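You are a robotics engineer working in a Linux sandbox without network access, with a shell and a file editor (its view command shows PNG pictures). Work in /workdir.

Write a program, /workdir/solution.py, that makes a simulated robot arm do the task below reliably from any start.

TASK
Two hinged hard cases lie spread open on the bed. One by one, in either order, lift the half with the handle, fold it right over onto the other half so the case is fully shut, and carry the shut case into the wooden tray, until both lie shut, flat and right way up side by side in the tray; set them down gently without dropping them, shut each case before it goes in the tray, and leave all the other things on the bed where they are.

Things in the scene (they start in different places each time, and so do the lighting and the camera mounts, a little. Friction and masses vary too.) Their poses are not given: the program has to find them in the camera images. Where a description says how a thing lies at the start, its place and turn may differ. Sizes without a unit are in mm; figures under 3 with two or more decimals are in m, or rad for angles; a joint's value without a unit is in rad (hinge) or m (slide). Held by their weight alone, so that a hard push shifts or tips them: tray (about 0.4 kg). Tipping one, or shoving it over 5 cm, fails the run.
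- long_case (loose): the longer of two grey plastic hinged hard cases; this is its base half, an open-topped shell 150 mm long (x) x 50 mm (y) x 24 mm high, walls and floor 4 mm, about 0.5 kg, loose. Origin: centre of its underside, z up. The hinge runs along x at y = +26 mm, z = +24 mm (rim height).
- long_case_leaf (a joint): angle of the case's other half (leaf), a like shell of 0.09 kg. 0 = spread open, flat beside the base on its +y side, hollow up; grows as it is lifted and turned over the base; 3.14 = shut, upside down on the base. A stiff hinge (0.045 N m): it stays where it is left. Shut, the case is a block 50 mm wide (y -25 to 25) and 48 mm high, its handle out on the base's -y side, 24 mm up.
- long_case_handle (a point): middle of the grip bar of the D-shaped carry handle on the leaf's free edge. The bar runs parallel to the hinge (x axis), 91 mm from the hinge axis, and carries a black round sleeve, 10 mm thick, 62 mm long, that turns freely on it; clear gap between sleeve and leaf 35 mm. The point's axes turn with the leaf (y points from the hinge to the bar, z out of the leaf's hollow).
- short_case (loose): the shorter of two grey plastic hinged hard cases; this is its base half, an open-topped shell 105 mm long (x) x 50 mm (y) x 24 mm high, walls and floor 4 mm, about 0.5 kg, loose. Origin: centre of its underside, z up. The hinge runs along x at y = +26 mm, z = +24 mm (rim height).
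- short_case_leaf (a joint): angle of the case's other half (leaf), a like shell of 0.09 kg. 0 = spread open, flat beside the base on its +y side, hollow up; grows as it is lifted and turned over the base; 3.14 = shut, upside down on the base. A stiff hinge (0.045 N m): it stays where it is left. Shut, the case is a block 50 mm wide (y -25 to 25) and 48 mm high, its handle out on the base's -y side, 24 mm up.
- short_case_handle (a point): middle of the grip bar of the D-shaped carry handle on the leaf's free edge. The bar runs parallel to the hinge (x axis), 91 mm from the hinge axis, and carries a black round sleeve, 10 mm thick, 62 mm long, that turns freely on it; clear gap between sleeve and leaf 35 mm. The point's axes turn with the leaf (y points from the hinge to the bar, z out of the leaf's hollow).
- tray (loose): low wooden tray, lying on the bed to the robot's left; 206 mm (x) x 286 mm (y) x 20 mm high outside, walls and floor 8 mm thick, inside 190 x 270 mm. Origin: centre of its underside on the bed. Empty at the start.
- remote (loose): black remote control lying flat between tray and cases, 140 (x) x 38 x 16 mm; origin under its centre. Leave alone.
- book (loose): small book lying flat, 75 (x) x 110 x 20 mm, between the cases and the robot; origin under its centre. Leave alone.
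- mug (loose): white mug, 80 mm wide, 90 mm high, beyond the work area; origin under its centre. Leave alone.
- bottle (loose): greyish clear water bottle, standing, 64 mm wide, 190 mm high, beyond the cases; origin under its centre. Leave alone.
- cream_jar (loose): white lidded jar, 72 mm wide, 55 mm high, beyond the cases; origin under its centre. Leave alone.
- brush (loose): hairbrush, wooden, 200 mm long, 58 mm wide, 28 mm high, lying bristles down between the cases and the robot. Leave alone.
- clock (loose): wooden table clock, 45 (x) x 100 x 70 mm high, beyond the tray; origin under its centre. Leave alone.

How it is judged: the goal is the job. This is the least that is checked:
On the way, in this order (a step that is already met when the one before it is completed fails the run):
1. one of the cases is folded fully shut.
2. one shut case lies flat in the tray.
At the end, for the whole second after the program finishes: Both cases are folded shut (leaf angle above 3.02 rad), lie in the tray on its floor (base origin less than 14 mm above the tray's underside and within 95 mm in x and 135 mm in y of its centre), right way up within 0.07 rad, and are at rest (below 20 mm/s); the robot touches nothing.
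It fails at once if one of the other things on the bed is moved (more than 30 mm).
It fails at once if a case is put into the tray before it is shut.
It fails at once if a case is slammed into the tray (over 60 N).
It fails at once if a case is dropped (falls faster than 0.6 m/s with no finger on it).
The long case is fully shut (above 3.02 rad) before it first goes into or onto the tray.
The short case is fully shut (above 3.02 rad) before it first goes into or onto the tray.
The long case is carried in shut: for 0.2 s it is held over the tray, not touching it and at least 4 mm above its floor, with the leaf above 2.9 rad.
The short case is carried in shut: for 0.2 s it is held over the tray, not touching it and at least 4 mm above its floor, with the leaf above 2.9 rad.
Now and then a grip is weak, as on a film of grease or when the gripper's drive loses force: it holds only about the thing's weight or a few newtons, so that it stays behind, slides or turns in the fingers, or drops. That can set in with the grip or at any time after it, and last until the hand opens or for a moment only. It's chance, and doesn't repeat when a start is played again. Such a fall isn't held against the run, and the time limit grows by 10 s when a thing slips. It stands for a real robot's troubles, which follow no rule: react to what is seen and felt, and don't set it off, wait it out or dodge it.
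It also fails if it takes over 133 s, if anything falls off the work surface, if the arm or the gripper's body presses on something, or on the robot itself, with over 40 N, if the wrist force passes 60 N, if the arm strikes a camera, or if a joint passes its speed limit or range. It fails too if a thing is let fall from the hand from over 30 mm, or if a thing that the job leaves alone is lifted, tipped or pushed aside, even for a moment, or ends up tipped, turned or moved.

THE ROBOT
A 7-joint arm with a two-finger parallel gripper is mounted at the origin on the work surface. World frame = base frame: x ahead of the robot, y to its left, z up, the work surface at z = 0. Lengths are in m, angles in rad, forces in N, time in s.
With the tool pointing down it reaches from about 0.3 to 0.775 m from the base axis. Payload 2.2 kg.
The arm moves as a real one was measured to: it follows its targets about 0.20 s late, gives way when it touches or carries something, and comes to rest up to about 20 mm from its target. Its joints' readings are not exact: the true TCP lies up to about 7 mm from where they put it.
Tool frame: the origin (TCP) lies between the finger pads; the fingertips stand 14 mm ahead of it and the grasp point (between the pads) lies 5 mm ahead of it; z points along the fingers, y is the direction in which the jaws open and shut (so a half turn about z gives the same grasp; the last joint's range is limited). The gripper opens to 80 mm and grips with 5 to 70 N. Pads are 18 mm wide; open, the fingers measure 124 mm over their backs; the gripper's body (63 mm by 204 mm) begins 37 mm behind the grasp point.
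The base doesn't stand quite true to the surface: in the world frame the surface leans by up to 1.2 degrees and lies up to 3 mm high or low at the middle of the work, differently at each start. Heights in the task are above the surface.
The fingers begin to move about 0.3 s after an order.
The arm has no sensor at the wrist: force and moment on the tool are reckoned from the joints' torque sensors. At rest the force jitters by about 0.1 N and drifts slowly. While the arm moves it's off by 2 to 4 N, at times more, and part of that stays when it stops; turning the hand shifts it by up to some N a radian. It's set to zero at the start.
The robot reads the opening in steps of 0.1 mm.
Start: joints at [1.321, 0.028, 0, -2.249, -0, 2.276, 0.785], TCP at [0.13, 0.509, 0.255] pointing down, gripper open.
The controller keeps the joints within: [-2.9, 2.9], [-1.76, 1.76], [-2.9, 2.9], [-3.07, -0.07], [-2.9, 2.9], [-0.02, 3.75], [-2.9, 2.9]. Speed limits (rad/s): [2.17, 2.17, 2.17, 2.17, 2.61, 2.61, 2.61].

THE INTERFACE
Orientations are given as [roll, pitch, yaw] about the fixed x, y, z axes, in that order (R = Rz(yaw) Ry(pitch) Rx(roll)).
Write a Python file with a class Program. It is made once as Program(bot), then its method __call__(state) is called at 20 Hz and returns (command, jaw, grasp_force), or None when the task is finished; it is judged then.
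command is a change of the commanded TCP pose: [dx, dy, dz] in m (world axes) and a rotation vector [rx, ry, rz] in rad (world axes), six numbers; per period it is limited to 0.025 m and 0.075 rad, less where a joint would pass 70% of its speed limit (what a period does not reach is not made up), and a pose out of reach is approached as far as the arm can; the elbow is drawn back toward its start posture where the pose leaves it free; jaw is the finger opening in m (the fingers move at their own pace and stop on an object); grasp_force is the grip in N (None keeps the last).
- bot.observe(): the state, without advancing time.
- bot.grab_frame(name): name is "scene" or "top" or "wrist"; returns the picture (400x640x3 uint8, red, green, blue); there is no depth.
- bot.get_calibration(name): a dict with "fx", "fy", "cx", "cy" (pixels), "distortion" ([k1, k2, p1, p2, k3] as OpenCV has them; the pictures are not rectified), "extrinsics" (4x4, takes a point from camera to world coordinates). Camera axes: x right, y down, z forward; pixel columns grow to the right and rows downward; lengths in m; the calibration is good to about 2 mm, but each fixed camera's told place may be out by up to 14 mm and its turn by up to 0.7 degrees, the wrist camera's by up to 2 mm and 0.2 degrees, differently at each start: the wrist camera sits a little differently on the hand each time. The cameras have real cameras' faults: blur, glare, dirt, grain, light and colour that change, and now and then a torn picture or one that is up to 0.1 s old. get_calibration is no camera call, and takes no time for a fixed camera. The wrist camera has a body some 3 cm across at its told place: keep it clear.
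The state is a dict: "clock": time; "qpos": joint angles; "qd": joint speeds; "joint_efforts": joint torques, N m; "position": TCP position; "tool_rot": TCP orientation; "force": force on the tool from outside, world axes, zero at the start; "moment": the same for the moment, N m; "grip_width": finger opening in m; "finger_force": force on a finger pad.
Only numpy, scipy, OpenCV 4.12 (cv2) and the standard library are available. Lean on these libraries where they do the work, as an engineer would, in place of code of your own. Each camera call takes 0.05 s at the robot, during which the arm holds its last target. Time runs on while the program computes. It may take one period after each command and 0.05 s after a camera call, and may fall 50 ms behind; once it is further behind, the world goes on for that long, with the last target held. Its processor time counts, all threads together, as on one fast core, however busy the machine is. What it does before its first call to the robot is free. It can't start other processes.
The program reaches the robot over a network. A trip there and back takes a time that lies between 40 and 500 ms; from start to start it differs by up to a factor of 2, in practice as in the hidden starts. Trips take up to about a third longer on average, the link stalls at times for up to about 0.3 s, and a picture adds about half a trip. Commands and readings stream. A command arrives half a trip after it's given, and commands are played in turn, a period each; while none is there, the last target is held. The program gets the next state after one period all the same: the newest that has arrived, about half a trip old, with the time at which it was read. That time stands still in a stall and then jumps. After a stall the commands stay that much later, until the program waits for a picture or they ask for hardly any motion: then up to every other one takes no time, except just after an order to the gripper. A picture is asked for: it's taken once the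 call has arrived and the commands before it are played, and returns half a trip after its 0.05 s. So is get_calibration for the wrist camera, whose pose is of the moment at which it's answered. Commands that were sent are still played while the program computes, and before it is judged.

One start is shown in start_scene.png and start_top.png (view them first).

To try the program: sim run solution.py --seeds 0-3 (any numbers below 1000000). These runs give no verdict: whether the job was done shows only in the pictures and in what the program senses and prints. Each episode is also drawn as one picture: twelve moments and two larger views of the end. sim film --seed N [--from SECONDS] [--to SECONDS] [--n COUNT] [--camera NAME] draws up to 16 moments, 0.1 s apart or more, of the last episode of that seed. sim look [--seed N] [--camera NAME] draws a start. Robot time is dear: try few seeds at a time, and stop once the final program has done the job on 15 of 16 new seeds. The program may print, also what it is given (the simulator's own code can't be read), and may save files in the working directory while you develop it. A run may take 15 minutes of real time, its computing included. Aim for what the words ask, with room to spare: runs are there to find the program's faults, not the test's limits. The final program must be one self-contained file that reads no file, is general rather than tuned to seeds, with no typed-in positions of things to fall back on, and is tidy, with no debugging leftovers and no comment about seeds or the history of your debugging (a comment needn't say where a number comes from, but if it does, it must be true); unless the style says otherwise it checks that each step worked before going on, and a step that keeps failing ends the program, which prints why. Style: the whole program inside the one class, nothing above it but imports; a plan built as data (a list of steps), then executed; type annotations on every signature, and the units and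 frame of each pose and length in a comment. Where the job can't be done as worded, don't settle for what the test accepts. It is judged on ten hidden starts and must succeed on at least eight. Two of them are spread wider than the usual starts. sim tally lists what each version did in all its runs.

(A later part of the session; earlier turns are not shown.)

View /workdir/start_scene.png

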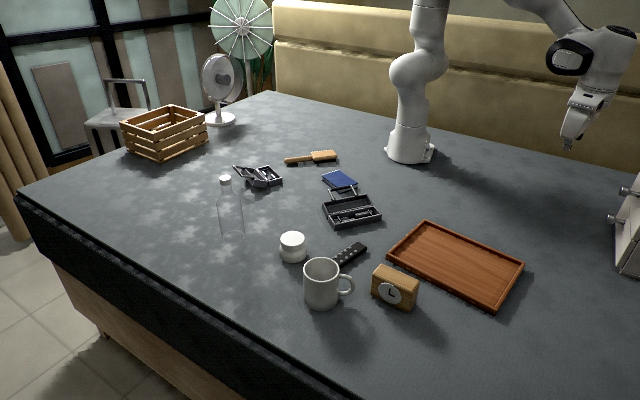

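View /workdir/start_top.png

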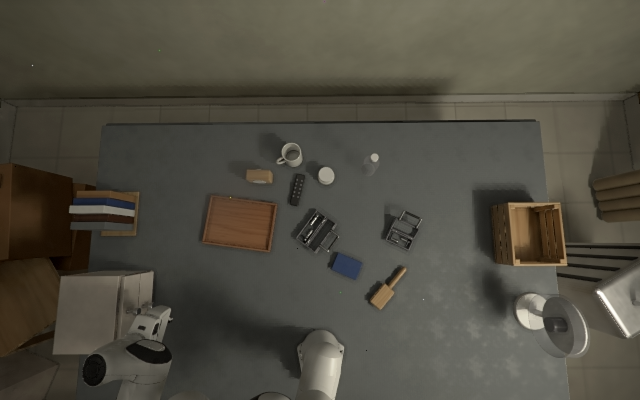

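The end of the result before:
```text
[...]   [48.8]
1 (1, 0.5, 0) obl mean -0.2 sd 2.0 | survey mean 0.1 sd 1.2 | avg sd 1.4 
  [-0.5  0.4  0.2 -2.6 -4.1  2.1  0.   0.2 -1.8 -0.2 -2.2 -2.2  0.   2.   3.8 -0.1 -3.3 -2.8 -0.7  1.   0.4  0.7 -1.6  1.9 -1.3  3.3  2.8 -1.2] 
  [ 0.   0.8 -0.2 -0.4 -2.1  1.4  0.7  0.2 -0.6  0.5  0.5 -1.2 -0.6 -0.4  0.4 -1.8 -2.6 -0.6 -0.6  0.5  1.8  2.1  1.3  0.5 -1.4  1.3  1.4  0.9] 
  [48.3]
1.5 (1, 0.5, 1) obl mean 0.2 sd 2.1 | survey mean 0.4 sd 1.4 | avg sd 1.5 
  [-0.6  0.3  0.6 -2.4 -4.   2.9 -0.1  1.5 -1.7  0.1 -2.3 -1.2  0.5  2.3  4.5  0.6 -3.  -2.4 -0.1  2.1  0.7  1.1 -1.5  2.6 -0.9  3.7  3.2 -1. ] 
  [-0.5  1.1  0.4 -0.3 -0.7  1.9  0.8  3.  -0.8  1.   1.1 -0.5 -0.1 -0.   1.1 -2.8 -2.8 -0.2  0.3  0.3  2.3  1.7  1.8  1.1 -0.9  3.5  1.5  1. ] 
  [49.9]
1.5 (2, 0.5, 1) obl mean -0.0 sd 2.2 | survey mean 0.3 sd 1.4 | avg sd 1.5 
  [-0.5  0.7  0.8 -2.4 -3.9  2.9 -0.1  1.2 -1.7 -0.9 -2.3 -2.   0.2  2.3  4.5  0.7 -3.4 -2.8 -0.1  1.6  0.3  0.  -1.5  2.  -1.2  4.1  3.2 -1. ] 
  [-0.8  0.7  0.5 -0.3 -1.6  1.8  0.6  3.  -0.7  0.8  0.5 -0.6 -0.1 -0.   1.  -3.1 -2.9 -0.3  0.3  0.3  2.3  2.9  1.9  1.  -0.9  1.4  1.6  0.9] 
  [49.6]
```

```bash
cd /workdir && python3 - <<'E'
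import sys; sys.path.insert(0,'dev'); from ed import F
f=F('solution.py')
f.rep("np.sqrt(fine / crest)","fine / crest")
f.rep("        sign[folded] = 0\n","""        sign[folded] = 0
        # An open shell's outer edges often vanish against the bed; the rim's inner edges are surer.
        weight[~folded] *= np.where(edges.lit.any(1) | (edges.radius != 0), 1, 0.5)
""")
f.rep("weighted = jacobian.T * weight[pick]","weighted = jacobian.T * seen[0, use] * weight[pick]")
f.rep('''            raise self.Setback("its shape does not fit the wrist picture")
        case.pose = fit.pose
''','''            raise self.Setback("its shape does not fit the wrist picture")
        if fit.pose[6] < self.COVERED_ANGLE:  # a slanted view alone gives the height less well
            fit.pose[2] = (fit.pose[2] + case.pose[2]) / 2
        case.pose = fit.pose
''')
f.save()
E
cat solution.py
```

```bash
cd /workdir && sed -n 395,760p solution.py
```

```text
import itertools
from collections import Counter, deque
from dataclasses import dataclass, replace
from typing import Any, Callable, Generator, Iterable, NamedTuple, Optional

import cv2
import numpy as np
from scipy.spatial.transform import Rotation


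class Program:
    """Folds two hinged cases shut, one by one, and sets them side by side in a tray.

    The top camera maps the bed, the wrist camera measures the tray and the cases by fitting edge models, and
    every motion near things is chosen from a few variants by the clearance that it leaves.

    Lengths are in m, angles in rad, forces in N and times in s.
    Body pose: [x, y, z, roll, pitch, yaw, leaf angle] of a case or the tray, world frame.
    Hand pose: [x, y, z, yaw, lean, nod] of the TCP, world frame. At zero angles the fingers point down and the
    jaws open along world y. The hand is turned by lean about x, by nod about y, then by yaw about z.
    """

    Order = tuple[np.ndarray, float, float]  # TCP change (m and rad, world), jaw opening (m), grip (N)
    Action = Generator[Order, None, None]

    class Setback(Exception):
        """A step did not work; the message says why."""

    class Step(NamedTuple):
        name: str
        action: Callable[..., Any]
        args: tuple = ()
        resume: int = 0  # how many steps back the plan resumes after a setback

    class View(NamedTuple):
        bright: np.ndarray  # undistorted log brightness
        warm: np.ndarray  # undistorted log of red over blue
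        matrix: np.ndarray  # 3x4, world point (m) to pixel
        eye: np.ndarray  # camera position, m, world
        rows: int  # picture rows, from the top, that are free of the fingers

    class Edges(NamedTuple):
        points: np.ndarray  # m, body frame, with the leaf spread open
        along: np.ndarray  # unit direction of the edge, body frame
        lit: np.ndarray  # unit direction to the edge's brighter side, body frame; zero if not known
        radius: np.ndarray  # m, signed: the edge is the outline of a rod of this radius
        sleeve: np.ndarray  # the rod is the black sleeve
        on_leaf: np.ndarray

    class Fit(NamedTuple):
        pose: np.ndarray  # body pose
        evidence: float  # summed edge strength above chance
        strength: float  # mean edge strength, 0 to 1

    class Solid(NamedTuple):
        centre: np.ndarray  # m, world
        axes: np.ndarray  # 3x3, own frame to world
        half: np.ndarray  # half sizes, m, own frame
        corner: float = 0.0  # radius of the upright edges, m

    @dataclass
    class Body:
        name: str
        size: tuple[float, float, float]  # m, own frame: the tray, or one shell of a case
        edges: "Program.Edges"
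        hinged: bool
        pose: Optional[np.ndarray] = None  # body pose, once seen
        loose: bool = False  # it left the fingers unplanned, so it may lie off its pose, and tilted
        carried_in: bool = False  # it has been held shut over its place in the tray

    class Fold(NamedTuple):
        half_turns: int  # hand yaw less case yaw, in half turns
        lean_start: float  # of the hand about the bar, rad; positive away from the case's +y side
        lean_end: float
        slide: float  # of the grip along the bar, m
        draw: float  # how far the base is pulled to where the leaf lay, m

    # Cases and tray: m, in the body's own frame.
    CASE_LENGTHS = {"long case": 0.150, "short case": 0.105}
    CASE_WIDTH, SHELL_HEIGHT, SHELL_WALL = 0.050, 0.024, 0.004
    HINGE = np.array([0.0, 0.026, 0.024])
    BAR_REACH, SLEEVE_RADIUS, SLEEVE_LENGTH = 0.091, 0.005, 0.062
    LEG_X, LEG_RADIUS = 0.038, 0.0035
    TRAY_SIZE, TRAY_WALL = (0.206, 0.286, 0.020), 0.008

    # Things in the top picture: channel, +1 if brighter inside, height (m), and the outline as parts
    # (centre x, size x, size y; m, own frame). A size y of None makes the part a disc.
    THINGS = {
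        "tray": ("warm", 1, 0.020, [(0.0, 0.206, 0.286)]),
        "book": ("warm", -1, 0.020, [(0.0, 0.075, 0.110)]),
        "brush": ("warm", 1, 0.028, [(-0.055, 0.090, 0.058), (0.045, 0.110, 0.022)]),
        "clock": ("warm", 1, 0.070, [(0.0, 0.045, 0.100)]),
        "mug": ("bright", 1, 0.090, [(0.0, 0.080, None)]),
        "jar": ("bright", 1, 0.055, [(0.0, 0.068, None)]),
        "bottle": ("bright", 1, 0.190, [(0.0, 0.030, None)]),
        "remote": ("bright", -1, 0.016, [(0.0, 0.140, 0.038)]),
    }
    WIDEST = {"jar": 0.072, "bottle": 0.064}  # m: these are wider than the tops by which they are found
    MAP_CENTRE, MAP_HALF, MAP_CELL = np.array([0.63, 0.0]), np.array([0.42, 0.63]), 0.003  # m, world
    FINGER_ROW = 288  # the fingers reach up to this row of the wrist picture
    CHANCE = 0.2  # edge strength below which a point of a model speaks against it
    GOOD_FIT = 0.38  # least mean edge strength of a fit that is believed
    # How far (m and rad) each part of a guessed body pose may be off.
    NEW_SPREAD = np.array([0.02, 0.02, 0.008, 0.015, 0.015, 0.2, 0.2])
    SHUT_SPREAD = np.array([0.02, 0.02, 0.004, 0.010, 0.010, 0.2, 0.015])
    HELD_SPREAD = np.array([0.002, 0.002, 0.001, 0.010, 0.030, 0.01, 0.005])
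    TILTED_SPREAD = np.array([0.02, 0.02, 0.008, 0.100, 0.100, 0.2, 0.015])

    # Motion.
    PERIOD = 0.05
    SURVEY_Z, TRAVEL_Z = 0.33, 0.225  # TCP heights, m, world: above everything on the bed
    FINGERTIP = 0.014  # m ahead of the TCP
    BAR_DEPTH = 0.005  # the bar is held this far ahead of the TCP, m
    CASE_GRIP = np.array([0.0, 0.0, 0.025])  # TCP while carrying, m, case frame: the pads span both shells
    PRESS_POINT = np.array([0.0, 0.062, 0.0])  # on the leaf's back, m, case frame with the leaf spread open
    DRAW_ANGLE, COVERED_ANGLE, RELEASE_ANGLE, SHUT_ANGLE = 0.8, 2.55, 2.7, 3.03  # leaf angles, rad
    LEVEL = 0.05  # most tilt of a case that lies flat, rad
    RAISE = 0.8  # by how much a leaf is raised to clear its handle, rad
    JAW_OPEN, JAW_BAR, JAW_CASE = 0.080, 0.034, 0.068  # m
    BAR_FORCE, CASE_FORCE = 30.0, 65.0  # N
    MARGIN = np.array([0.012, 0.012, 0.007])  # kept free beside and above other things, m
    TIGHT, NO_ROOM = 4.5, 9.0  # costs of motions that leave little of the margin, and none
    MOST_TRIM = np.array([0.02, 0.02, 0.02, 0.1, 0.05, 0.05])  # of a hand pose at one time, m and rad
    USUAL_ERROR = np.array([0.008, 0.008, 0.007, 0.035, 0.03, 0.03])  # of the untrimmed hand pose, m and rad
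    GRIP_TOLERANCE = np.array([0.004, 0.004, 0.0025])  # m, world
    CREEP = 0.003  # how far a slow descent stops short, m
    SAG = 0.016  # how far the hand falls short when it lifts a case, m
    SIDES = (1, -1)  # the tray's half (sign of y, tray frame) for the first case and for the second
    TRIES = 4

    # ------------------------------------------------------------------ edge models

    @classmethod
    def _edges(cls, lines: list[tuple], spacing: float) -> Edges:
        """Samples lines (start, end, lit side, rod radius, sleeve, on leaf; m, body frame) every spacing m."""
        rows = []
        for start, end, *traits in lines:
            span = np.subtract(end, start)
            length = np.linalg.norm(span)
            count = max(2, round(length / spacing))
            rows += [(start + span * (i + 0.5) / count, span / length, *traits) for i in range(count)]
        return cls.Edges(*(np.array(column) for column in zip(*rows)))

    @staticmethod
    def _frame_lines(centre: tuple, size_x: float, size_y: float, lit: int, on_leaf: bool) -> list[tuple]:
        """The sides of a level rectangle (m, body frame); lit is +1 if brighter outside, -1 inside, 0 unknown."""
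        corners = centre + np.array([[1, -1, 0], [1, 1, 0], [-1, 1, 0], [-1, -1, 0]]) * [size_x / 2, size_y / 2, 0]
        outward = np.array([[1.0, 0, 0], [0, 1, 0], [-1, 0, 0], [0, -1, 0]])
        return [(corners[i], corners[(i + 1) % 4], lit * outward[i], 0.0, False, on_leaf) for i in range(4)]

    @classmethod
    def _case(cls, name: str, length: float, spacing: float = 0.007) -> Body:
        """A case of that length (m), with its edges sampled every spacing m."""
        width, height, wall = cls.CASE_WIDTH, cls.SHELL_HEIGHT, cls.SHELL_WALL
        unlit, lines = np.zeros(3), []
        for on_leaf, y in ((False, 0.0), (True, 2 * cls.HINGE[1])):
            lines += cls._frame_lines((0, y, height), length, width, 0, on_leaf)
            lines += cls._frame_lines((0, y, height), length - 2 * wall, width - 2 * wall, 1, on_leaf)
            lines += cls._frame_lines((0, y, 0), length, width, 0, on_leaf)
        bar_y, leaf_y = cls.HINGE[1] + cls.BAR_REACH, 2 * cls.HINGE[1] + width / 2
        for side in (-1, 1):
            ends = [(x * cls.SLEEVE_LENGTH / 2, bar_y, height) for x in (-1, 1)]
            lines += 2 * [(*ends, unlit, side * cls.SLEEVE_RADIUS, True, True)]  # twice: it is what gets gripped
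            for x in (-cls.LEG_X, cls.LEG_X):
                lines.append(((x, leaf_y + wall, height), (x, bar_y, height), unlit, side * cls.LEG_RADIUS, False, True))
        return cls.Body(name, (length, width, height), cls._edges(lines, spacing), True)

    @classmethod
    def _tray(cls) -> Body:
        size = cls.TRAY_SIZE
        return cls.Body("tray", size, cls._edges(cls._frame_lines((0, 0, size[2]), *size[:2], -1, False), 0.01), False)

    @classmethod
    def _frames(cls, poses: np.ndarray) -> list[tuple[np.ndarray, np.ndarray]]:
        """For body poses (n, 7): rotations and origins (m) that take the base and the open leaf to the world."""
        base = Rotation.from_euler("xyz", poses[:, 3:6]).as_matrix()
        leaf = base @ Rotation.from_rotvec(poses[:, 6:7] * [1, 0, 0]).as_matrix()
        return [(base, poses[:, :3]), (leaf, poses[:, :3] + (base - leaf) @ cls.HINGE)]

    @classmethod
    def _project(cls, view: View, body: Body, poses: np.ndarray) -> tuple[np.ndarray, ...]:
        """For body poses (n, 7): each edge point's homogeneous pixel, its normal in the picture, the sign that the gradient
        should have along that normal (0 if not known), and its weight (0 if it is hidden)."""
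        edges, frames = body.edges, cls._frames(poses)
        points, along, lit = (np.empty((len(poses), len(edges.points), 3), np.float32) for _ in range(3))
        for part, (axes, origin) in zip((~edges.on_leaf, edges.on_leaf), frames):
            turn = axes.transpose(0, 2, 1)
            points[:, part] = edges.points[part] @ turn + origin[:, None]
            along[:, part], lit[:, part] = edges.along[part] @ turn, edges.lit[part] @ turn
        sight = points - view.eye.astype(np.float32)
        sight /= np.linalg.norm(sight, axis=-1, keepdims=True)
        across = np.cross(along, sight)
        weight = np.linalg.norm(across, axis=-1) + 1e-9  # an edge seen end on counts for little
        across /= weight[..., None]
        points += across * edges.radius[:, None]
        facing = (lit * across).sum(-1)
        weight *= np.where(edges.lit.any(1), facing * facing, 1)  # and so does a rim seen edge on
        sign = np.sign(facing) + edges.sleeve * np.sign(edges.radius)
        # Of a folded case only the leaf's back and the handle show well, and the sleeve lies over a shadow.
        folded = poses[:, 6] > cls.COVERED_ANGLE
        weight[folded] *= edges.on_leaf * ((edges.points[:, 2] == 0) | (edges.radius != 0)) * (1 - 0.6 * edges.sleeve)
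        sign[folded] = 0
        # An open shell's outer edges often vanish against the bed; the rim's inner edges are surer.
        weight[~folded] *= np.where(edges.lit.any(1) | (edges.radius != 0), 1, 0.5)
        image = points @ view.matrix[:, :3].T + view.matrix[:, 3]
        pixel = image[..., :2] / image[..., 2:]
        step = along @ view.matrix[:, :3].T
        tangent = step[..., :2] - pixel * step[..., 2:]
        normal = tangent[..., ::-1] * [1, -1] / (np.linalg.norm(tangent, axis=-1, keepdims=True) + 1e-9)
        seen = ((pixel > 4) & (pixel < [view.bright.shape[1] - 4, view.rows])).all(-1)
        half = np.array(body.size) / 2 - 0.0003
        for (axes, origin), y in zip(frames[:1 + body.hinged], (0.0, 2 * cls.HINGE[1])):
            start = (points - origin[:, None]) @ axes - [0, y, body.size[2] / 2]
            ray = (view.eye - points) @ axes + 1e-12
            middle, spread = -start / ray, half / np.abs(ray)
            seen &= np.maximum((middle - spread).max(-1), 0) >= (middle + spread).min(-1)
        return image, normal, sign, weight * seen

    # ------------------------------------------------------------------ pictures

    def _view(self, camera: str, picture: np.ndarray, calibration: dict, shrink: int = 1) -> View:
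        lens = np.array([[calibration["fx"], 0, calibration["cx"]], [0, calibration["fy"], calibration["cy"]], [0, 0, 1]])
        colour = cv2.undistort(picture, lens, np.asarray(calibration["distortion"])).astype(np.float32)
        colour = cv2.resize(colour, None, fx=1 / shrink, fy=1 / shrink, interpolation=cv2.INTER_AREA)
        colour = cv2.GaussianBlur(colour, (0, 0), 0.7) + 12
        lens[:2] = (lens[:2] + [0, 0, (1 - shrink) / 2]) / shrink
        mount = np.asarray(calibration["extrinsics"])
        return self.View(np.log(colour.mean(-1)), np.log(colour[..., 0] / colour[..., 2]),
                         lens @ np.linalg.inv(mount)[:3], mount[:3, 3],
                         self.FINGER_ROW // shrink if camera == "wrist" else len(colour) - 4)

    @staticmethod
    def _edge_field(channel: np.ndarray, faint: float) -> np.ndarray:
        """Per pixel: the gradient, and 0 to 1 for its size; one of size faint counts half."""
        across, down = (cv2.Scharr(channel, cv2.CV_32F, *order, scale=1 / 32) for order in ((1, 0), (0, 1)))
        power = across * across + down * down
        return np.dstack([across, down, power / (power + faint * faint)])

    @classmethod
    def _sharp_edges(cls, view: View) -> np.ndarray:
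        """The edge field of a wrist picture. Faint sharp edges count for more than soft shadows, and of wooden
        things only the outline counts."""
        light = np.exp(view.bright)  # edges in its log would be shifted towards their dark side
        soft = cv2.GaussianBlur(light, (0, 0), 3)
        field = cls._edge_field(light, 0.008 * soft)
        fine, coarse = (np.hypot(part[..., 0], part[..., 1]) for part in (field, cls._edge_field(soft, 1)))
        crest, soft_crest = (cv2.dilate(size, np.ones((5, 5), np.uint8)) + 1e-6 for size in (fine, coarse))
        field[..., 2] *= fine / crest * np.clip((0.8 - soft_crest / crest) / 0.3, 0.1, 1)
        field[..., 2] *= cv2.erode(view.warm, np.ones((5, 5), np.uint8)) < 0.35
        outline = cls._edge_field(light * np.tanh(view.warm / 2), 0.012 * soft)
        outline[..., 2] *= cls._edge_field(view.warm, 0.03)[..., 2]
        no_edge_near = cv2.dilate(field[..., 2], np.ones((3, 3), np.uint8)) < 0.7
        return np.where((no_edge_near & (outline[..., 2] > np.maximum(field[..., 2], 0.4)))[..., None], outline, field)
< truncated lines 254-888 >
...r solid in self._case_solids(case, case.pose)]
        fits = []
        for case in (case for case in self.cases if case.pose is None):
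            guesses = [pose for pose in self._guess_open_case(view, field, case, centre)
                       if self._distance(pose[:3] + [0, 0, 0.02], known) > 0.02]
            fits.append((self._best_fit(view, field, case, guesses, self.NEW_SPREAD), case))
        fit, case = max(fits, key=lambda pair: max(pair[0].evidence, 0) * pair[0].strength)
        if fit.strength < self.GOOD_FIT + 0.08:
            self.barren.append(self.Solid(spot, np.eye(3), np.full(3, 0.03), 0.03))
            raise self.Setback("there is none where the top picture is busiest")
        case.pose = fit.pose
        self.mapped += self._footprint(case)

    def _choose_order(self) -> Action:
        """Fits the map to the measured tray and cases. The case nearer the tray goes first, unless it has less room."""
        yield from self._tick()
        self.things += self._find_thing(self.top, "remote", self.mapped)[2]
        measured = np.array([body.pose[:2] for body in (self.tray, *self.cases)]) @ [1, 1j]
        errors = np.array([self.tray_error, *(self._map_error(self.top, case) for case in self.cases)]) @ [1, 1j]
        correct = np.polyfit(measured - errors, measured, 1)  # complex: a turn, a scale and a shift
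        for solid in self.things:
            place = np.polyval(correct, solid.centre[:2] @ [1, 1j])
            solid.centre[:2] = place.real, place.imag
        self.cases.sort(key=lambda case: 5 * np.linalg.norm(case.pose[:2] - self.tray.pose[:2]) + self._plan_fold(case)[0])

    def _measure_case(self, index: int) -> Action:
        """Measures a case at a slant from its handle's side, where the leaf's angle shows best."""
        case = self.cases[index]
        if case.loose:
            yield from self._search_case(case)
        yaw = min((case.pose[5] + turns * np.pi for turns in self._half_turns(case.pose)),
                  key=lambda yaw: abs(yaw - self.goal[3]) + 9 * (not self._reachable(np.array([[*case.pose[:3], yaw, 0, 0]]))))
        aside = np.interp(case.pose[6], [0.4, 1.2, 2.0], [0.15, 0.06, -0.02])
        view = yield from self._look(self._hand_at(case.pose, np.array([0, aside, 0]), 0), self.TRAVEL_Z, yaw)
        fit = self._fit_near(view, case)
        if fit.strength < self.GOOD_FIT:
            case.loose = True
            raise self.Setback("its shape does not fit the wrist picture")
        if fit.pose[6] < self.COVERED_ANGLE:  # a slanted view alone gives the height less well
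            fit.pose[2] = (fit.pose[2] + case.pose[2]) / 2
        case.pose = fit.pose

    def _search_case(self, case: Body) -> Action:
        """Finds a case again that got away."""
        for height, half in ((self.SURVEY_Z - 0.03, 0.07), (self.SURVEY_Z + 0.07, 0.15)):
            view = yield from self._look(case.pose[:3], height, self.goal[3])
            fit = self._fit_loose(view, case, half)
            if fit.strength > self.GOOD_FIT + 0.05:
                case.pose, case.loose = fit.pose, False
                return
        raise self.Setback("it is not to be found again")

    def _make_room(self, index: int) -> Action:
        """If something stands too near the handle, first raises the leaf by an end wall, the hand turned edgeways."""
        case = self.cases[index]
        if case.pose[6] > 1.2 or (direct := self._plan_fold(case)[0]) < self.TIGHT:
            return
        cost, arc = self._plan_raise(case)
        raised = np.append(case.pose[:6], case.pose[6] + self.RAISE)
        if cost + self._plan_fold(replace(case, pose=raised))[0] + 1 > direct:
            return
        self.jaw = self.JAW_BAR
        yield from self._approach(arc[0], arc[1])
        yield from self._swing(case, list(arc[1:]), self.SHELL_WALL)
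        case.pose = raised
        yield from self._measure_case(index)

    def _fold(self, index: int) -> Action:
        """Takes the handle and swings the leaf over the base until it is nearly shut."""
        case = self.cases[index]
        if case.pose[6] > self.COVERED_ANGLE:
            return
        cost, fold = self._plan_fold(case)
        if cost > self.NO_ROOM:
            raise self.Setback("there is no room for the hand at its handle")
        self.jaw = self.JAW_BAR
        yield from self._approach(self._hand_on_bar(case.pose, fold, 0.025), self._hand_on_bar(case.pose, fold))
        stages = self._fold_stages(case.pose, fold, 40)
        yield from self._swing(case, [self._hand_on_bar(stage, fold) for stage in stages], 2 * self.SLEEVE_RADIUS)
        case.pose = stages[-1]

    def _swing(self, case: Body, arc: list[np.ndarray], width: float) -> Action:
        """Grips a part of the leaf that is width (m) thick, follows the hand poses of arc, and lets go."""
        case.loose = True
        yield from self._grip(width, self.BAR_FORCE)
        yield from self._move(arc, 0.075, 1.1)
        yield from self._set_jaw(self.JAW_BAR, self.BAR_FORCE)
        yield from self._move([self._drawn_back(0.035)], 0.2)
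        case.loose = False

    def _press_shut(self, index: int) -> Action:
        """Follows the leaf's back down with closed fingertips until the leaf rests on the base."""
        case = self.cases[index]
        if case.pose[6] > self.SHUT_ANGLE:
            return
        half_turns = round((self.goal[3] - case.pose[5]) / np.pi)
        arc = [self._hand_pressing(case.pose, half_turns, angle) for angle in np.linspace(case.pose[6] - 0.25, np.pi, 8)]
        start = arc[0] + [0, 0, 0.01, 0, 0, 0]
        self.jaw = 0.0
        self.goal, self.trim = self.goal + self.trim, np.zeros(6)
        yield from self._move([np.array([*start[:2], max(start[2], self.goal[2] - 0.01), *start[3:]]), start], 0.2)
        case.loose = True
        yield from self._lower_onto(arc, 0.05)
        above = self._hand()[2] - arc[-1][2]
        if above > 0.01:
            raise self.Setback(f"the leaf stops {1000 * above:.0f} mm short")
        case.pose[2] += above
        case.pose[6], case.loose = np.pi, False
        yield from self._move([arc[-1] + [0, 0, 0.02, 0, 0, 0]], 0.2)
        self.jaw = self.JAW_CASE

    def _check_shut(self, index: int) -> Action:
        case = self.cases[index]
        if self.goal[2] < self.TRAVEL_Z - 0.03:  # the hand has been at the case since it was last seen
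            yield from self._measure_case(index)
        if case.pose[6] < self.SHUT_ANGLE:
            raise self.Setback(f"its leaf stands at {case.pose[6]:.2f} rad")

    def _is_stowed(self, index: int) -> bool:
        """Whether a case lies shut and flat on the tray's floor, the first one leaving room for the second."""
        case, side = self.cases[index], self.SIDES[index]
        x, y, z = self._in_tray_frame(case.pose[:3])
        corners = [solid.centre + solid.axes @ (solid.half * signs) for solid in self._case_solids(case, case.pose)
                   for signs in itertools.product((-1, 1), repeat=3)]
        leaves_room = index > 0 or (side * self._in_tray_frame(np.array(corners))[:, 1]).min() > -0.008
        return bool(case.pose[6] > self.SHUT_ANGLE and np.abs(case.pose[3:5]).max() < self.LEVEL and leaves_room
                    and z < self.TRAY_WALL + 0.008 and abs(x) < 0.05 and 0 < side * y < 0.11)

    def _carry(self, index: int) -> Action:
        """Grips the shut case across both shells, takes it to its half of the tray and sets it down."""
        case = self.cases[index]
        if case.carried_in and self._is_stowed(index):
            return
        half_turns, route, slot = self._plan_carry(case, self.SIDES[index])
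        self.jaw = self.JAW_CASE
        yield from self._approach(self._hand_at(case.pose, self.CASE_GRIP, half_turns, back=0.048), route[0])
        case.loose, self.slide = True, 0.0
        yield from self._grip(self.CASE_WIDTH, self.CASE_FORCE)
        self.trim[2] += self.SAG
        self.goal[2] -= self.SAG
        try:
            yield from self._move([route[1]], 0.12)
            yield from self._settle()
            self._check_hold(case, half_turns, most_slide=0.007)
            self.goal[:2], self.trim[:2] = self.goal[:2] + self.trim[:2], 0
            yield from self._move([*route[1:-1], route[-1] + [0, 0, 0.042, 0, 0, 0]], 0.25, 1.1)
            yield from self._trim()
            self._check_hold(case, half_turns, most_slide=0.011)
        except self.Setback:
            yield from self._rescue(case, route, half_turns)
            raise
        case.pose, case.carried_in = slot, True
        yield from self._move([route[-1] + [0, 0, 0.018 + self.slide, 0, 0, 0]], 0.1)
        yield from self._lower_onto([route[-1] + [0, 0, self.slide, 0, 0, 0]], 0.04)
        case.pose[:2] = self._hand()[:2]
        yield from self._set_jaw(self.JAW_CASE - 0.004, self.CASE_FORCE)
        case.loose = False
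        yield from self._move([route[-1] + [0, 0, 0.04, 0, 0, 0]], 0.15)

    def _check_hold(self, case: Body, half_turns: int, most_slide: float) -> None:
        """Looks whether the case has slid more than most_slide (m) or has turned in the fingers."""
        slide, turn = self._slide_in_hand(self._wrist_view(shrink=4), case, half_turns)
        self.slide = max(slide, 0.0)
        if slide > most_slide or turn > 0.25:
            raise self.Setback(f"it has slid {1000 * slide:.0f} mm and turned {turn:.1f} rad in the fingers")

    def _rescue(self, case: Body, route: np.ndarray, half_turns: int) -> Action:
        """After a slip on a route: notes where the case fell or, if it is still held, puts it back where it lay."""
        self.held_width = 0.0
        yield from self._wait(0.4, "grip_width", 0.0003)
        if self.state["grip_width"] < 0.02:
            x, y, _, yaw = self.last_contact[:4]
            in_tray = (np.abs(self._in_tray_frame(self.last_contact[:3])) < np.array(self.TRAY_SIZE) / 2)[:2].all()
            z = self.tray.pose[2] + self.TRAY_WALL if in_tray else case.pose[2]
            case.pose = np.array([x, y, z, 0, 0, yaw - half_turns * np.pi, np.pi])
            return
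        passed = 1 + np.linalg.norm(route[1:-1, :2] - self.goal[:2], axis=1).argmin()
        raised = route + [0, 0, self.slide, 0, 0, 0]
        yield from self._move([*raised[passed:0:-1], raised[0] + [0, 0, 0.03, 0, 0, 0]], 0.2, 1.1)
        yield from self._lower_onto([raised[0]], 0.04)

    def _check_stowed(self, index: int) -> Action:
        yield from self._measure_case(index)
        if not self._is_stowed(index):
            raise self.Setback("it does not lie shut and flat in its half of the tray")

    def _back_off(self) -> Action:
        """After a setback low over the bed: lets go and draws the hand straight back."""
        if self.goal[2] > self.TRAVEL_Z - 0.03:
            return
        self.held_width = 0.0
        yield from self._settle()
        if self.gripping:  # wide enough that a bar caught behind the pads comes free
            yield from self._set_jaw(np.clip(self.state["grip_width"] + 0.016, 0.042, self.JAW_OPEN), self.BAR_FORCE)
        yield from self._move([self._drawn_back(0.045)], 0.15)

    # ------------------------------------------------------------------ the plan and its execution

    def __init__(self, bot: Any) -> None:
        self.cases = [self._case(name, length) for name, length in self.CASE_LENGTHS.items()]
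        self.tray = self._tray()
        self.top: Optional[Program.View] = None
        self.things: list[Program.Solid] = []
        self.mapped: list[Program.Solid] = []  # all that is accounted for in the top picture
        self.barren: list[Program.Solid] = []  # spots of the top picture where no case was found
        self.tray_error = np.zeros(2)  # measured less mapped place of the tray, m, world
        # Gripper's body, wrist and wrist camera: m, in the hand's upright frame (the tool frame with z up).
        self.hand_shape = np.vstack([self._outline(0.0315, 0.102, (0.032, 0.065, 0.12)),
                                     self._outline(0.0, 0.09, [0.032]), self._outline(0.05, 0.05, (0.13, 0.18), 0.03),
                                     self._outline(0.02, 0.02, (0.06, 0.1), 0.03) + [0.0645, 0.014, 0]])
        self.plan = [self.Step("map the bed", self._map_bed), self.Step("measure the tray", self._measure_tray),
                     self.Step("find a case", self._find_case), self.Step("find the other case", self._find_case),
                     self.Step("choose the order", self._choose_order)]
        for index, which in enumerate(("first", "second")):
            self.plan += [self.Step(f"measure the {which} case", self._measure_case, (index,)),
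                          self.Step(f"make room at the {which} case", self._make_room, (index,), resume=1),
                          self.Step(f"fold the {which} case", self._fold, (index,), resume=2),
                          self.Step(f"press the {which} case shut", self._press_shut, (index,), resume=3),
                          self.Step(f"check that the {which} case is shut", self._check_shut, (index,), resume=4),
                          self.Step(f"carry the {which} case", self._carry, (index,), resume=5),
                          self.Step(f"check the {which} case in the tray", self._check_stowed, (index,), resume=6)]
        self.run = self._execute()

        self.bot = bot
        self.wrist = bot.get_calibration("wrist")
        self.state = bot.observe()
        self.wrist_mount = np.linalg.inv(self._tool_frame()) @ self.wrist["extrinsics"]  # camera to tool, m
        self.goal = np.zeros(6)  # hand pose that the arm is meant to have
        self.goal = self._hand()
        self.sent = self.goal  # hand pose last commanded
        self.trim = np.zeros(6)  # commanded less meant hand pose
        self.jaw, self.grip_force = self.JAW_OPEN, self.BAR_FORCE
        self.slide = 0.0  # of the carried case between the pads, m
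        self.gripping = False  # the fingers have been closed to hold something
        self.last_contact = self.goal  # hand pose at which the pads last felt what they hold
        self.held_width = 0.0  # m, of what is being held; 0 if nothing is

    def _execute(self) -> Action:
        setbacks, at = Counter(), 0
        while at < len(self.plan):
            step = self.plan[at]
            try:
                yield from step.action(*step.args)
                at += 1
            except self.Setback as setback:
                print(f"{self.state['clock']:.1f} s, {step.name}: {setback}")
                yield from self._back_off()
                setbacks[at] += 1
                if setbacks[at] >= self.TRIES:
                    print(f"Giving up: could not {step.name} in {self.TRIES} tries.")
                    return
                at -= step.resume
        print(f"{self.state['clock']:.1f} s: both cases lie shut in the tray.")

    def __call__(self, state: dict) -> Optional[Order]:
        self.state = state
        return next(self.run, None)
```

```text
        level = np.abs(pose[3:5]).max() < self.LEVEL
        pose[3:5] *= not level
        if pose[6] < self.COVERED_ANGLE:
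            poses = self._varied(pose, (-0.025, 0, 0.025), pose[6] + np.arange(-0.25, 0.26, 0.05), (-0.002, 0.002))
            return self._best_fit(view, field, case, self._scan(view, field, case, poses, 0.0165, 0.0015, 6), self.NEW_SPREAD)
        return self._likelier(*(self._best_fit(
            view, field, case, self._scan(view, field, case, self._varied(pose, np.arange(-0.1, 0.11, 0.02), angles), 0.021, 0.0015, 3),
            self.SHUT_SPREAD if level else self.TILTED_SPREAD) for angles in ([np.pi], [2.9, 2.75, 2.6])))

    def _fit_loose(self, view: View, case: Body, half: float) -> Fit:
        """Fits a case that got away, up to half (m) each way from its last known pose: shut and flat, shut and
        tilted, or open to any angle."""
        field, last = self._sharp_edges(view), case.pose * [1, 1, 1, 0, 0, 1, 1]
        guesses = self._scan(view, field, case, self._varied(last, np.arange(-0.5, 0.51, 0.04), [np.pi]), half, 0.002, 5)
        flat = self._best_fit(view, field, case, guesses, self.SHUT_SPREAD * [1, 1, 2, 1, 1, 1, 1])
        likely = np.array([*flat.pose[:2], *last[2:5], *flat.pose[5:]]) if flat.strength > self.CHANCE else last

        slopes = np.arange(-0.3, 0.31, 0.1)
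        poses = [likely + [0, 0, (abs(pitch) * case.size[0] + abs(roll) * case.size[1]) / 2, roll, pitch, 0, 0]
                 for roll, pitch in itertools.product(2 * slopes, slopes)]
        poses = np.vstack([self._varied(pose, (-0.04, 0, 0.04), [np.pi], (0, 0.012)) for pose in poses])
        tilted = self._best_fit(view, field, case, self._scan(view, field, case, poses, 0.02, 0.002, 5), self.TILTED_SPREAD)

        poses = np.vstack([self._varied(pose, (-0.06, 0, 0.06), np.arange(0, 2.95, 0.06)) for pose in (likely, last)])
        guesses = self._scan(view, field, case, poses, 0.016, 0.002, 5) + self._guess_open_case(view, field, case, last[:3])
        return self._likelier(self._likelier(flat, tilted), self._best_fit(view, field, case, guesses, self.NEW_SPREAD))

    def _slide_in_hand(self, view: View, case: Body, half_turns: int) -> tuple[float, float]:
        """How far a carried case has slid down between the pads (m) and turned between them (rad)."""
        field, hand = self._sharp_edges(view), self._hand()
        case, fits = self._case(case.name, case.size[0], spacing=0.003), []
        for slides, pitches in ((np.arange(-0.004, 0.007, 0.002), (-0.06, 0, 0.06)),
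                                (np.arange(0.0, 0.036, 0.003), np.arange(-0.6, 0.61, 0.12))):
            turns = [Rotation.from_euler("xyz", hand[[4, 5, 3]]) * Rotation.from_euler("yz", [pitch, -half_turns * np.pi])
                     for pitch in pitches]
            poses = np.array([[*(hand[:3] - turn.apply(self.CASE_GRIP + [0, 0, slide])), *turn.as_euler("xyz"), np.pi]
                              for slide, turn in itertools.product(slides, turns)])
            fits.append(self._best_fit(view, field, case, self._scan(view, field, case, poses, 0.006, 0.001, 3), self.HELD_SPREAD))
        pose = self._likelier(*fits).pose
        return hand[2] - self.CASE_GRIP[2] * np.cos(pose[4]) - pose[2], abs(pose[4])

    # ------------------------------------------------------------------ the map of the bed

    def _find_thing(self, view: View, name: str, taken: list[Solid]) -> tuple[float, np.ndarray, list[Solid]]:
        """Finds a thing in the top picture, away from the solids already taken.
        Gives its score (0 to 1), its [x, y, yaw] (m and rad, world) and its solids."""
        channel, sign, height, parts = self.THINGS[name]
        lines = []
        for x, size_x, size_y in parts:
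            if size_y:
                lines += self._frame_lines((x, 0, 0), size_x, size_y, -sign, False)
                continue
            rings = [(size_x / 2, -sign)] + ([(size_x / 2 - 0.007, sign)] if name == "mug" else [])
            for (radius, lit), angle in itertools.product(rings, np.arange(16) * np.pi / 8):
                out, along = np.array([[np.cos(angle), np.sin(angle), 0], [-np.sin(angle), np.cos(angle), 0]])
                lines.append((radius * (out - 0.2 * along), radius * (out + 0.2 * along), lit * out, 0.0, False, False))
        extent = max(max(size_x + 2 * abs(x), size_y or 0) for x, size_x, size_y in parts)
        yaws = np.arange(0, np.pi * len(parts), 0.012 / extent) - np.pi / 2 if parts[0][2] else np.zeros(1)
        score, places = self._match(view, getattr(view, channel), self._edges(lines, extent / 10),
                                    np.append(self.MAP_CENTRE, height), self.MAP_HALF, self.MAP_CELL, yaws, 0.05)
        spots = self._peaks(score, np.dstack([places, score]), 40, 4)
        free = self._distance(np.column_stack([spots[:, :2], np.full(len(spots), 0.01)]), taken) > 0.008
        x, y, yaw, quality = spots[free.argmax()]
        axes = Rotation.from_euler("z", yaw).as_matrix()
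        solids = []
        for part_x, size_x, size_y in parts:
            size_x = self.WIDEST.get(name, size_x)
            solids.append(self.Solid([x, y, height / 2] + axes[:, 0] * part_x, axes,
                                     np.array([size_x, size_y or size_x, height]) / 2, 0.0 if size_y else size_x / 2))
        if name == "mug":  # its handle is the narrow bright mark just outside the rim
            turns = Rotation.from_euler("z", np.arange(0, 2 * np.pi, 0.15)).as_matrix()
            image = ([x, y, 0.07] + 0.056 * turns[:, :, 0]) @ view.matrix[:, :3].T + view.matrix[:, 3]
            ring = self._sample(view.bright, image[None, :, :2] / image[None, :, 2:])[0]
            axes = turns[(ring - np.maximum(np.roll(ring, 3), np.roll(ring, -3))).argmax()]
            solids.append(self.Solid([x, y, 0.04] + 0.055 * axes[:, 0], axes, np.array([0.017, 0.010, 0.04])))
        return quality, np.array([x, y, yaw]), solids

    def _busiest_spot(self, view: View, taken: list[Solid]) -> np.ndarray:
        """The place (m, world) within reach with the most fine detail in the top picture, the solids aside."""
        corner = np.append(self.MAP_CENTRE - self.MAP_HALF, self.SHELL_HEIGHT)
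        flat = self._flatten(view, view.bright, corner, 2 * self.MAP_HALF, self.MAP_CELL)
        detail = np.minimum(np.abs(flat - cv2.GaussianBlur(flat, (0, 0), 2.5)), 0.1)
        grid = np.meshgrid(*(c + self.MAP_CELL * np.arange(n) for c, n in zip(corner, flat.shape[::-1])))
        places = np.dstack([*grid, np.zeros_like(flat)])
        detail *= (self._distance(places, taken) > 0.02) & (np.abs(np.hypot(*grid) - 0.56) < 0.27)
        return self._peaks(cv2.GaussianBlur(detail, (0, 0), 13), places, 1, 1)[0]

    def _map_error(self, view: View, case: Body) -> np.ndarray:
        """What must be added ([x, y], m, world) to a measured case's place in the top picture."""
        expected = case.pose - np.append(self.tray_error, np.zeros(5))
        mapped, = self._scan(view, self._edge_field(view.bright, 0.05), case, expected[None], 0.021, 0.0015, 1)
        return (case.pose - mapped)[:2]

    def _footprint(self, case: Body) -> list[Solid]:
        """Solids that cover a measured case, spread flat, where the uncorrected top picture shows it."""
        shift = np.append(self._map_error(self.top, case), 0)
        return [solid._replace(centre=solid.centre - shift, half=solid.half + [0.005, 0.005, 0.1])
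                for solid in self._case_solids(case, np.append(case.pose[:6], 0))]

    @staticmethod
    def _distance(points: np.ndarray, solids: list[Solid]) -> np.ndarray:
        """Distance (m, negative inside) from each point (m, world) to the nearest solid."""
        nearest = np.full(points.shape[:-1], 1.0)
        for solid in solids:
            out = np.abs((points - solid.centre) @ solid.axes) - solid.half + [solid.corner, solid.corner, 0]
            x, y, z = out[..., 0], out[..., 1], out[..., 2]
            side = np.hypot(np.maximum(x, 0), np.maximum(y, 0)) + np.minimum(np.maximum(x, y), 0) - solid.corner
            nearest = np.minimum(nearest, np.maximum(side, z))
        return nearest

    # ------------------------------------------------------------------ clearance

    def _case_solids(self, case: Body, pose: np.ndarray) -> list[Solid]:
        """Base, leaf and handle of a case at a body pose."""
        (base, base_origin), (leaf, leaf_origin) = ((axes[0], origin[0]) for axes, origin in self._frames(pose[None]))
        half = np.array(case.size) / 2
        return [self.Solid(base_origin + base @ [0, 0, half[2]], base, half),
                self.Solid(leaf_origin + leaf @ [0, 2 * self.HINGE[1], half[2]], leaf, half),
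                self.Solid(leaf_origin + leaf @ [0, 0.0995, self.HINGE[2]], leaf, np.array([0.042, 0.0225, 0.005]))]

    def _obstacles(self, case: Body, with_tray: bool = True) -> list[Solid]:
        """All that must be kept clear of while working on a case, grown by the margin."""
        solids = list(self.things)
        solids += [solid for other in self.cases if other.name != case.name for solid in self._case_solids(other, other.pose)]
        if with_tray:
            axes, half = Rotation.from_euler("z", self.tray.pose[5]).as_matrix(), np.array(self.TRAY_SIZE) / 2
            for axis, side in itertools.product(np.eye(3)[:2], (-1, 1)):
                centre = self.tray.pose[:3] + axes @ (side * axis * (half - self.TRAY_WALL / 2) + [0, 0, half[2]])
                solids.append(self.Solid(centre, axes, np.where(axis, self.TRAY_WALL / 2, half)))
        return [solid._replace(half=solid.half + self.MARGIN, corner=solid.corner and solid.corner + self.MARGIN[0])
                for solid in solids]

    @staticmethod
    def _outline(half_x: float, half_y: float, heights: Iterable[float], spacing: float = 0.016) -> np.ndarray:
        """Points (m) around a centred rectangle of the given half sizes, at each of the heights."""
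        xs, ys = (np.linspace(-half, half, int(2 * half / spacing) + 2) for half in (half_x, half_y))
        return np.array([[x, y, z] for z in heights for x in xs for y in ys if abs(x) == half_x or abs(y) == half_y])

    def _hand_points(self, hands: np.ndarray, jaw: float) -> np.ndarray:
        """Points (m, world) on the fingers, the gripper's body, the wrist and its camera at hand poses (n, 6)."""
        fingers = [[x, side * (jaw / 2 + thick), z] for x in (-0.01, 0.01) for side in (-1, 1)
                   for thick, z in ((0, -self.FINGERTIP), (0.011, -self.FINGERTIP), (0.016, 0.01))]
        return self._placed(np.vstack([fingers, self.hand_shape]), hands)

    @staticmethod
    def _placed(points: np.ndarray, hands: np.ndarray) -> np.ndarray:
        """Takes points (m) from the hand's upright frame to the world, for each of the hand poses (n, 6)."""
        return points @ Rotation.from_euler("xyz", hands[:, [4, 5, 3]]).as_matrix().transpose(0, 2, 1) + hands[:, None, :3]

    def _intrusion(self, points: np.ndarray, solids: list[Solid]) -> float:
        """How deep (m) any of the points (m, world) lies in any of the solids."""
        points = points.reshape(-1, 3)
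        low, high = points.min(0), points.max(0)
        near = [solid for solid in solids
                if (np.abs(solid.centre - (low + high) / 2) < (high - low) / 2 + np.abs(solid.axes) @ solid.half).all()]
        return max(0.0, -self._distance(points, near).min())

    @staticmethod
    def _reachable(hands: np.ndarray) -> bool:
        """Whether the arm's length and the last joint's range allow all the hand poses (n, 6)."""
        wrist = hands[:, :3] + 0.206 * Rotation.from_euler("xyz", hands[:, [4, 5, 3]]).apply([0, 0, 1])
        last_joint = np.pi / 4 + np.arctan2(wrist[:, 1], wrist[:, 0]) - hands[:, 3]
        return bool((np.hypot(wrist[:, 0], wrist[:, 1]) < 0.785).all() and (np.abs(last_joint) < 2.55).all())

    def _clearest(self, options: Iterable[tuple[float, Any]], intrusion: Callable[[Any], float]) -> tuple[float, Any]:
        """Of (cost, option) pairs, the best by cost and by intrusion (m) into the margins, with its total cost."""
        best = (np.inf, None)
        for cost, option in sorted(options, key=lambda pair: pair[0]):
            if cost >= best[0]:
                break
            best = min(best, (cost + 400 * intrusion(option), option), key=lambda pair: pair[0])
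        return best

    # ------------------------------------------------------------------ planning the fold

    @staticmethod
    def _hand_at(pose: np.ndarray, point: np.ndarray, half_turns: float, lean: float = 0.0, back: float = 0.0) -> np.ndarray:
        """The hand pose square to a body pose and leaning (rad) about its x axis, with the TCP back (m) behind a
        point (m, body frame)."""
        body = Rotation.from_euler("xyz", pose[3:6])
        turn = body * Rotation.from_euler("zx", [half_turns * np.pi, lean])
        lean, nod, yaw = turn.as_euler("xyz")
        yaw += 2 * np.pi * round((pose[5] + half_turns * np.pi - yaw) / (2 * np.pi))
        return np.array([*(pose[:3] + body.apply(point) + turn.apply([0, 0, back])), yaw, lean, nod])

    def _on_leaf(self, point: np.ndarray, angle: float) -> np.ndarray:
        """Where a point (m, case frame with the leaf spread open) lies in the case frame at a leaf angle (rad)."""
        return self.HINGE + Rotation.from_euler("x", angle).apply(point - self.HINGE)

    def _half_turns(self, pose: np.ndarray) -> list[int]:
        """The two nearest ways, in half turns, to square the hand to a body pose."""
        mid_range = np.pi / 4 + np.arctan2(pose[1], pose[0])
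        first = int(np.floor((mid_range - pose[5]) / np.pi))
        return [first, first + 1]

    def _fold_stages(self, pose: np.ndarray, fold: Fold, count: int) -> np.ndarray:
        """Body poses of the case from now until the handle is let go."""
        angles = np.linspace(pose[6], self.RELEASE_ANGLE, count)
        stages = np.array([[*pose[:6], angle] for angle in angles])
        if fold.draw:  # pulled while the leaf slopes, the base slides and does not tip
            at = np.searchsorted(angles, self.DRAW_ANGLE)
            stages = np.insert(stages, at, stages[at], axis=0)
            stages[at + 1:, :3] += Rotation.from_euler("xyz", pose[3:6]).apply([0, fold.draw, 0])
        return stages

    def _hand_on_bar(self, stage: np.ndarray, fold: Fold, back: float = 0.0) -> np.ndarray:
        """The hand pose that holds the bar of a case at a body pose, or stands back (m) from that."""
        lean = np.interp(stage[6], [1.5, 2.6], [fold.lean_start, fold.lean_end])
        bar = self._on_leaf(self.HINGE + [fold.slide, self.BAR_REACH, 0], stage[6])
        return self._hand_at(stage, bar, fold.half_turns, lean, self.BAR_DEPTH + back)

    def _hand_pressing(self, pose: np.ndarray, half_turns: int, angle: float) -> np.ndarray:
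        """The hand pose with the fingertips on the leaf's back at a leaf angle (rad)."""
        return self._hand_at(pose, self._on_leaf(self.PRESS_POINT, angle), half_turns, back=self.FINGERTIP)

    def _above(self, hand: np.ndarray) -> np.ndarray:
        """The hand pose raised to the travel height."""
        return np.array([*hand[:2], max(hand[2], self.TRAVEL_Z), *hand[3:]])

    @staticmethod
    def _upright(hand: np.ndarray) -> np.ndarray:
        """The hand pose with the fingers straight down. Yawing a leaning hand can be too fast for the wrist."""
        return hand * [1, 1, 1, 1, 0, 0]

    def _fold_intrusion(self, case: Body, fold: Fold, obstacles: list[Solid]) -> float:
        """How deep (m) a fold, with the press and the grip after it, enters the margins."""
        stages = self._fold_stages(case.pose, fold, 7)
        shut = np.append(stages[-1, :6], np.pi)
        arc = np.array([self._hand_on_bar(stage, fold) for stage in stages])
        ends = np.array([self._hand_on_bar(stages[0], fold, 0.03), self._hand_pressing(shut, fold.half_turns, np.pi)])
        grip = self._hand_at(shut, self.CASE_GRIP, fold.half_turns)[None]
        if not self._reachable(np.vstack([arc, ends, grip])):
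            return np.inf
        points = self._hand_points(np.vstack([arc, ends]), self.JAW_BAR)
        own = max(self._intrusion(points[i], [solid._replace(half=solid.half + 0.005)
                                              for solid in self._case_solids(case, stages[i])[:2]]) for i in (0, len(arc) - 1))
        handle = self._placed(self._outline(0.042, 0.005, [-0.005]), self._hand_at(shut, self._on_leaf(
            self.HINGE + [0, self.BAR_REACH, 0], np.pi), 0)[None])
        return (own + self._intrusion(points, obstacles) + self._intrusion(self._hand_points(grip, self.JAW_CASE), obstacles)
                + 0.3 * self._intrusion(handle + [0, 0, self.MARGIN[2]], obstacles))

    def _plan_fold(self, case: Body) -> tuple[float, Optional[Fold]]:
        """The best way to fold a case, with its cost."""
        obstacles, options = self._obstacles(case), []
        draws = (0.0, 0.018, 0.036) if case.pose[6] < self.DRAW_ANGLE + 0.2 else (0.0,)
        for fold in itertools.starmap(self.Fold, itertools.product(
                self._half_turns(case.pose), (0.0, 0.2, 0.4, 0.6, -0.25), (0.0, -0.3, -0.55), (0.0, -0.015, 0.015), draws)):
            turn = abs(case.pose[5] + fold.half_turns * np.pi - self.goal[3])
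            cost = abs(fold.lean_start) + abs(fold.lean_end) + 25 * abs(fold.slide) + 35 * fold.draw + 0.1 * turn
            options.append((cost, fold))
        return self._clearest(options, lambda fold: self._fold_intrusion(case, fold, obstacles))

    def _plan_raise(self, case: Body) -> tuple[float, Optional[np.ndarray]]:
        """The best way to raise a leaf by an end wall, with its cost: hand poses from just above the grip on."""
        obstacles, options = self._obstacles(case), []
        for side, turns, lean in itertools.product((-1, 1), self._half_turns(case.pose + [0, 0, 0, 0, 0, np.pi / 2, 0]), (-0.15, 0.0)):
            wall = np.array([side * (case.size[0] - self.SHELL_WALL) / 2, 2 * self.HINGE[1] + 0.002, self.SHELL_HEIGHT - 0.002])
            stages = [(0.0, 0.03)] + [(rise, 0.0) for rise in np.linspace(0, self.RAISE, 12)]
            arc = np.array([self._hand_at(case.pose, self._on_leaf(wall, case.pose[6] + rise), turns + 0.5, lean + rise,
                                          self.BAR_DEPTH + back) for rise, back in stages])
            options.append((0.1 * abs(arc[0, 3] - self.goal[3]) + lean + 0.15, arc))
        return self._clearest(options, lambda arc: self._intrusion(self._hand_points(arc, self.JAW_BAR), obstacles)
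                              if self._reachable(arc) else np.inf)

    # ------------------------------------------------------------------ planning the carry

    def _slot(self, side: int, yaw: float) -> np.ndarray:
        """Body pose of a shut case of that yaw (rad, world) in the tray's +y or -y half (side +1 or -1)."""
        handle_outward = side * np.cos(yaw - self.tray.pose[5]) < 0
        offset = Rotation.from_euler("xyz", self.tray.pose[3:6]).apply(
            [0, side * (0.052 if handle_outward else 0.080), self.TRAY_WALL])
        return np.array([*(self.tray.pose[:3] + offset), 0, 0, yaw, np.pi])

    def _in_tray_frame(self, points: np.ndarray) -> np.ndarray:
        """Takes points (m) from the world to the tray's frame."""
        return Rotation.from_euler("xyz", self.tray.pose[3:6]).inv().apply(points - self.tray.pose[:3])

    def _plan_carry(self, case: Body, side: int) -> tuple[int, np.ndarray, np.ndarray]:
        """Gives the grip's half turns, the route (hand poses: grip, over the bed, set down) and the slot's pose."""
        obstacles, without_tray = self._obstacles(case), self._obstacles(case, with_tray=False)
        share = np.linspace(0, 1, 14)[:, None]
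        shape = np.vstack([self._outline(case.size[0] / 2, case.size[1] / 2, [0.0], 0.025),
                           self._outline(0.042, 0.005, [0.019], 0.03) - [0, 0.065, 0]]) - self.CASE_GRIP
        options = []
        for half_turns, end_turns in itertools.product(self._half_turns(case.pose), self._half_turns(self.tray.pose)):
            slot = self._slot(side, self.tray.pose[5] + (end_turns - half_turns) * np.pi)
            start, end = (self._hand_at(pose, self.CASE_GRIP, half_turns) for pose in (case.pose, slot))
            aside = np.cross([0, 0, 1], end[:3] - start[:3])
            for height, bow in itertools.product((0.062, 0.085, 0.12, 0.21), (0.0, -0.12, 0.12, -0.25, 0.25)):
                route = start + share * (end - start)
                route[:, :3] += 4 * share * (1 - share) * bow * aside
                route[:, 2] = max(start[2], end[2]) - self.TRAY_WALL + height
                route[:, 4:] = 0
                cost = 8 * height + abs(bow) + 0.1 * (abs(end[3] - start[3]) + abs(start[3] - self.goal[3]))
                options.append((cost, (half_turns, np.vstack([start, route, end]), slot)))

        def intrusion(option: tuple[int, np.ndarray, np.ndarray]) -> float:
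            half_turns, route, _ = option
            if not self._reachable(route):
                return np.inf
            load = self._placed(shape * [1, (-1.0) ** half_turns, 1], route[1:-1])
            over_things = (self._distance(load * [1, 1, 0] + [0, 0, 0.01], self.things) < 0).any(1).mean()
            return (self._intrusion(self._hand_points(route[:1], self.JAW_CASE), obstacles)
                    + self._intrusion(self._hand_points(route[1:], self.JAW_CASE), without_tray)
                    + self._intrusion(load, obstacles) + 0.002 * over_things)

        cost, option = self._clearest(options, intrusion)
        if cost > self.NO_ROOM:
            raise self.Setback("there is no room to grip it and take it to the tray")
        return option


    # ------------------------------------------------------------------ motion

    @staticmethod
    def _tool_turn(hand: np.ndarray) -> Rotation:
        """The tool frame's orientation in the world at a hand pose."""
        return Rotation.from_euler("xyz", [np.pi + hand[4], hand[5], hand[3]])

    def _hand(self) -> np.ndarray:
        """The measured hand pose, its yaw within half a turn of the goal's."""
        roll, nod, yaw = self.state["tool_rot"]
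        yaw = self.goal[3] + (yaw - self.goal[3] + np.pi) % (2 * np.pi) - np.pi
        return np.array([*self.state["position"], yaw, roll % (2 * np.pi) - np.pi, nod])

    def _drawn_back(self, distance: float) -> np.ndarray:
        """The goal, drawn back along the fingers by distance (m)."""
        return self.goal + np.append(self._tool_turn(self.goal).apply([0, 0, -distance]), np.zeros(3))

    def _tick(self) -> Action:
        """Sends one command towards the goal, with the trim that makes up for the arm's sag and friction."""
        target = self.goal + self.trim
        turn = self._tool_turn(target) * self._tool_turn(self.sent).inv()
        command = np.concatenate([target[:3] - self.sent[:3], turn.as_rotvec()])
        self.sent = target
        yield command, self.jaw, self.grip_force
        if self.held_width:
            if abs(self.state["grip_width"] - self.held_width) > 0.005:
                self.held_width = 0.0
                raise self.Setback("it slipped from the fingers")
            if self.state["finger_force"] > 0.5:
                self.last_contact = self._hand()

    def _move(self, hands: Iterable[np.ndarray], speed: float = 0.4, rate: float = 1.4) -> Action:
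        """Moves smoothly through hand poses, at up to speed (m/s) and rate (rad/s) taken together."""
        path = np.vstack([self.goal, *hands])
        steps = np.diff(path, axis=0)
        lengths = np.linalg.norm(steps[:, :3], axis=1) / speed + np.linalg.norm(steps[:, 3:] * [1, 1.5, 1.5], axis=1) / rate
        along = np.concatenate([[0], np.cumsum(lengths + 1e-6)])
        count, ramp = int(along[-1] / self.PERIOD) + 1, np.hanning(11)
        pace = np.convolve(np.ones(count), ramp)[1:-1]
        for reached in np.cumsum(pace) / pace.sum() * along[-1]:
            self.goal = np.array([np.interp(reached, along, column) for column in path.T])
            yield from self._tick()

    def _wait(self, least: float, reading: str, tolerance: float) -> Action:
        """Waits until all commands are played, then at least least s more and until a reading (m) is steady."""
        self.bot.get_calibration("wrist")  # answered only once the commands before it are played
        self.state = self.bot.observe()
        start, recent = self.state["clock"], deque(maxlen=4)
        while self.state["clock"] < start + 2.5:
            yield from self._tick()
            if not recent or self.state["clock"] > recent[-1]["clock"]:
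                recent.append(self.state)
            if (self.state["clock"] >= start + least and len(recent) == recent.maxlen
                    and np.ptp([state[reading] for state in recent], axis=0).max() < tolerance):
```

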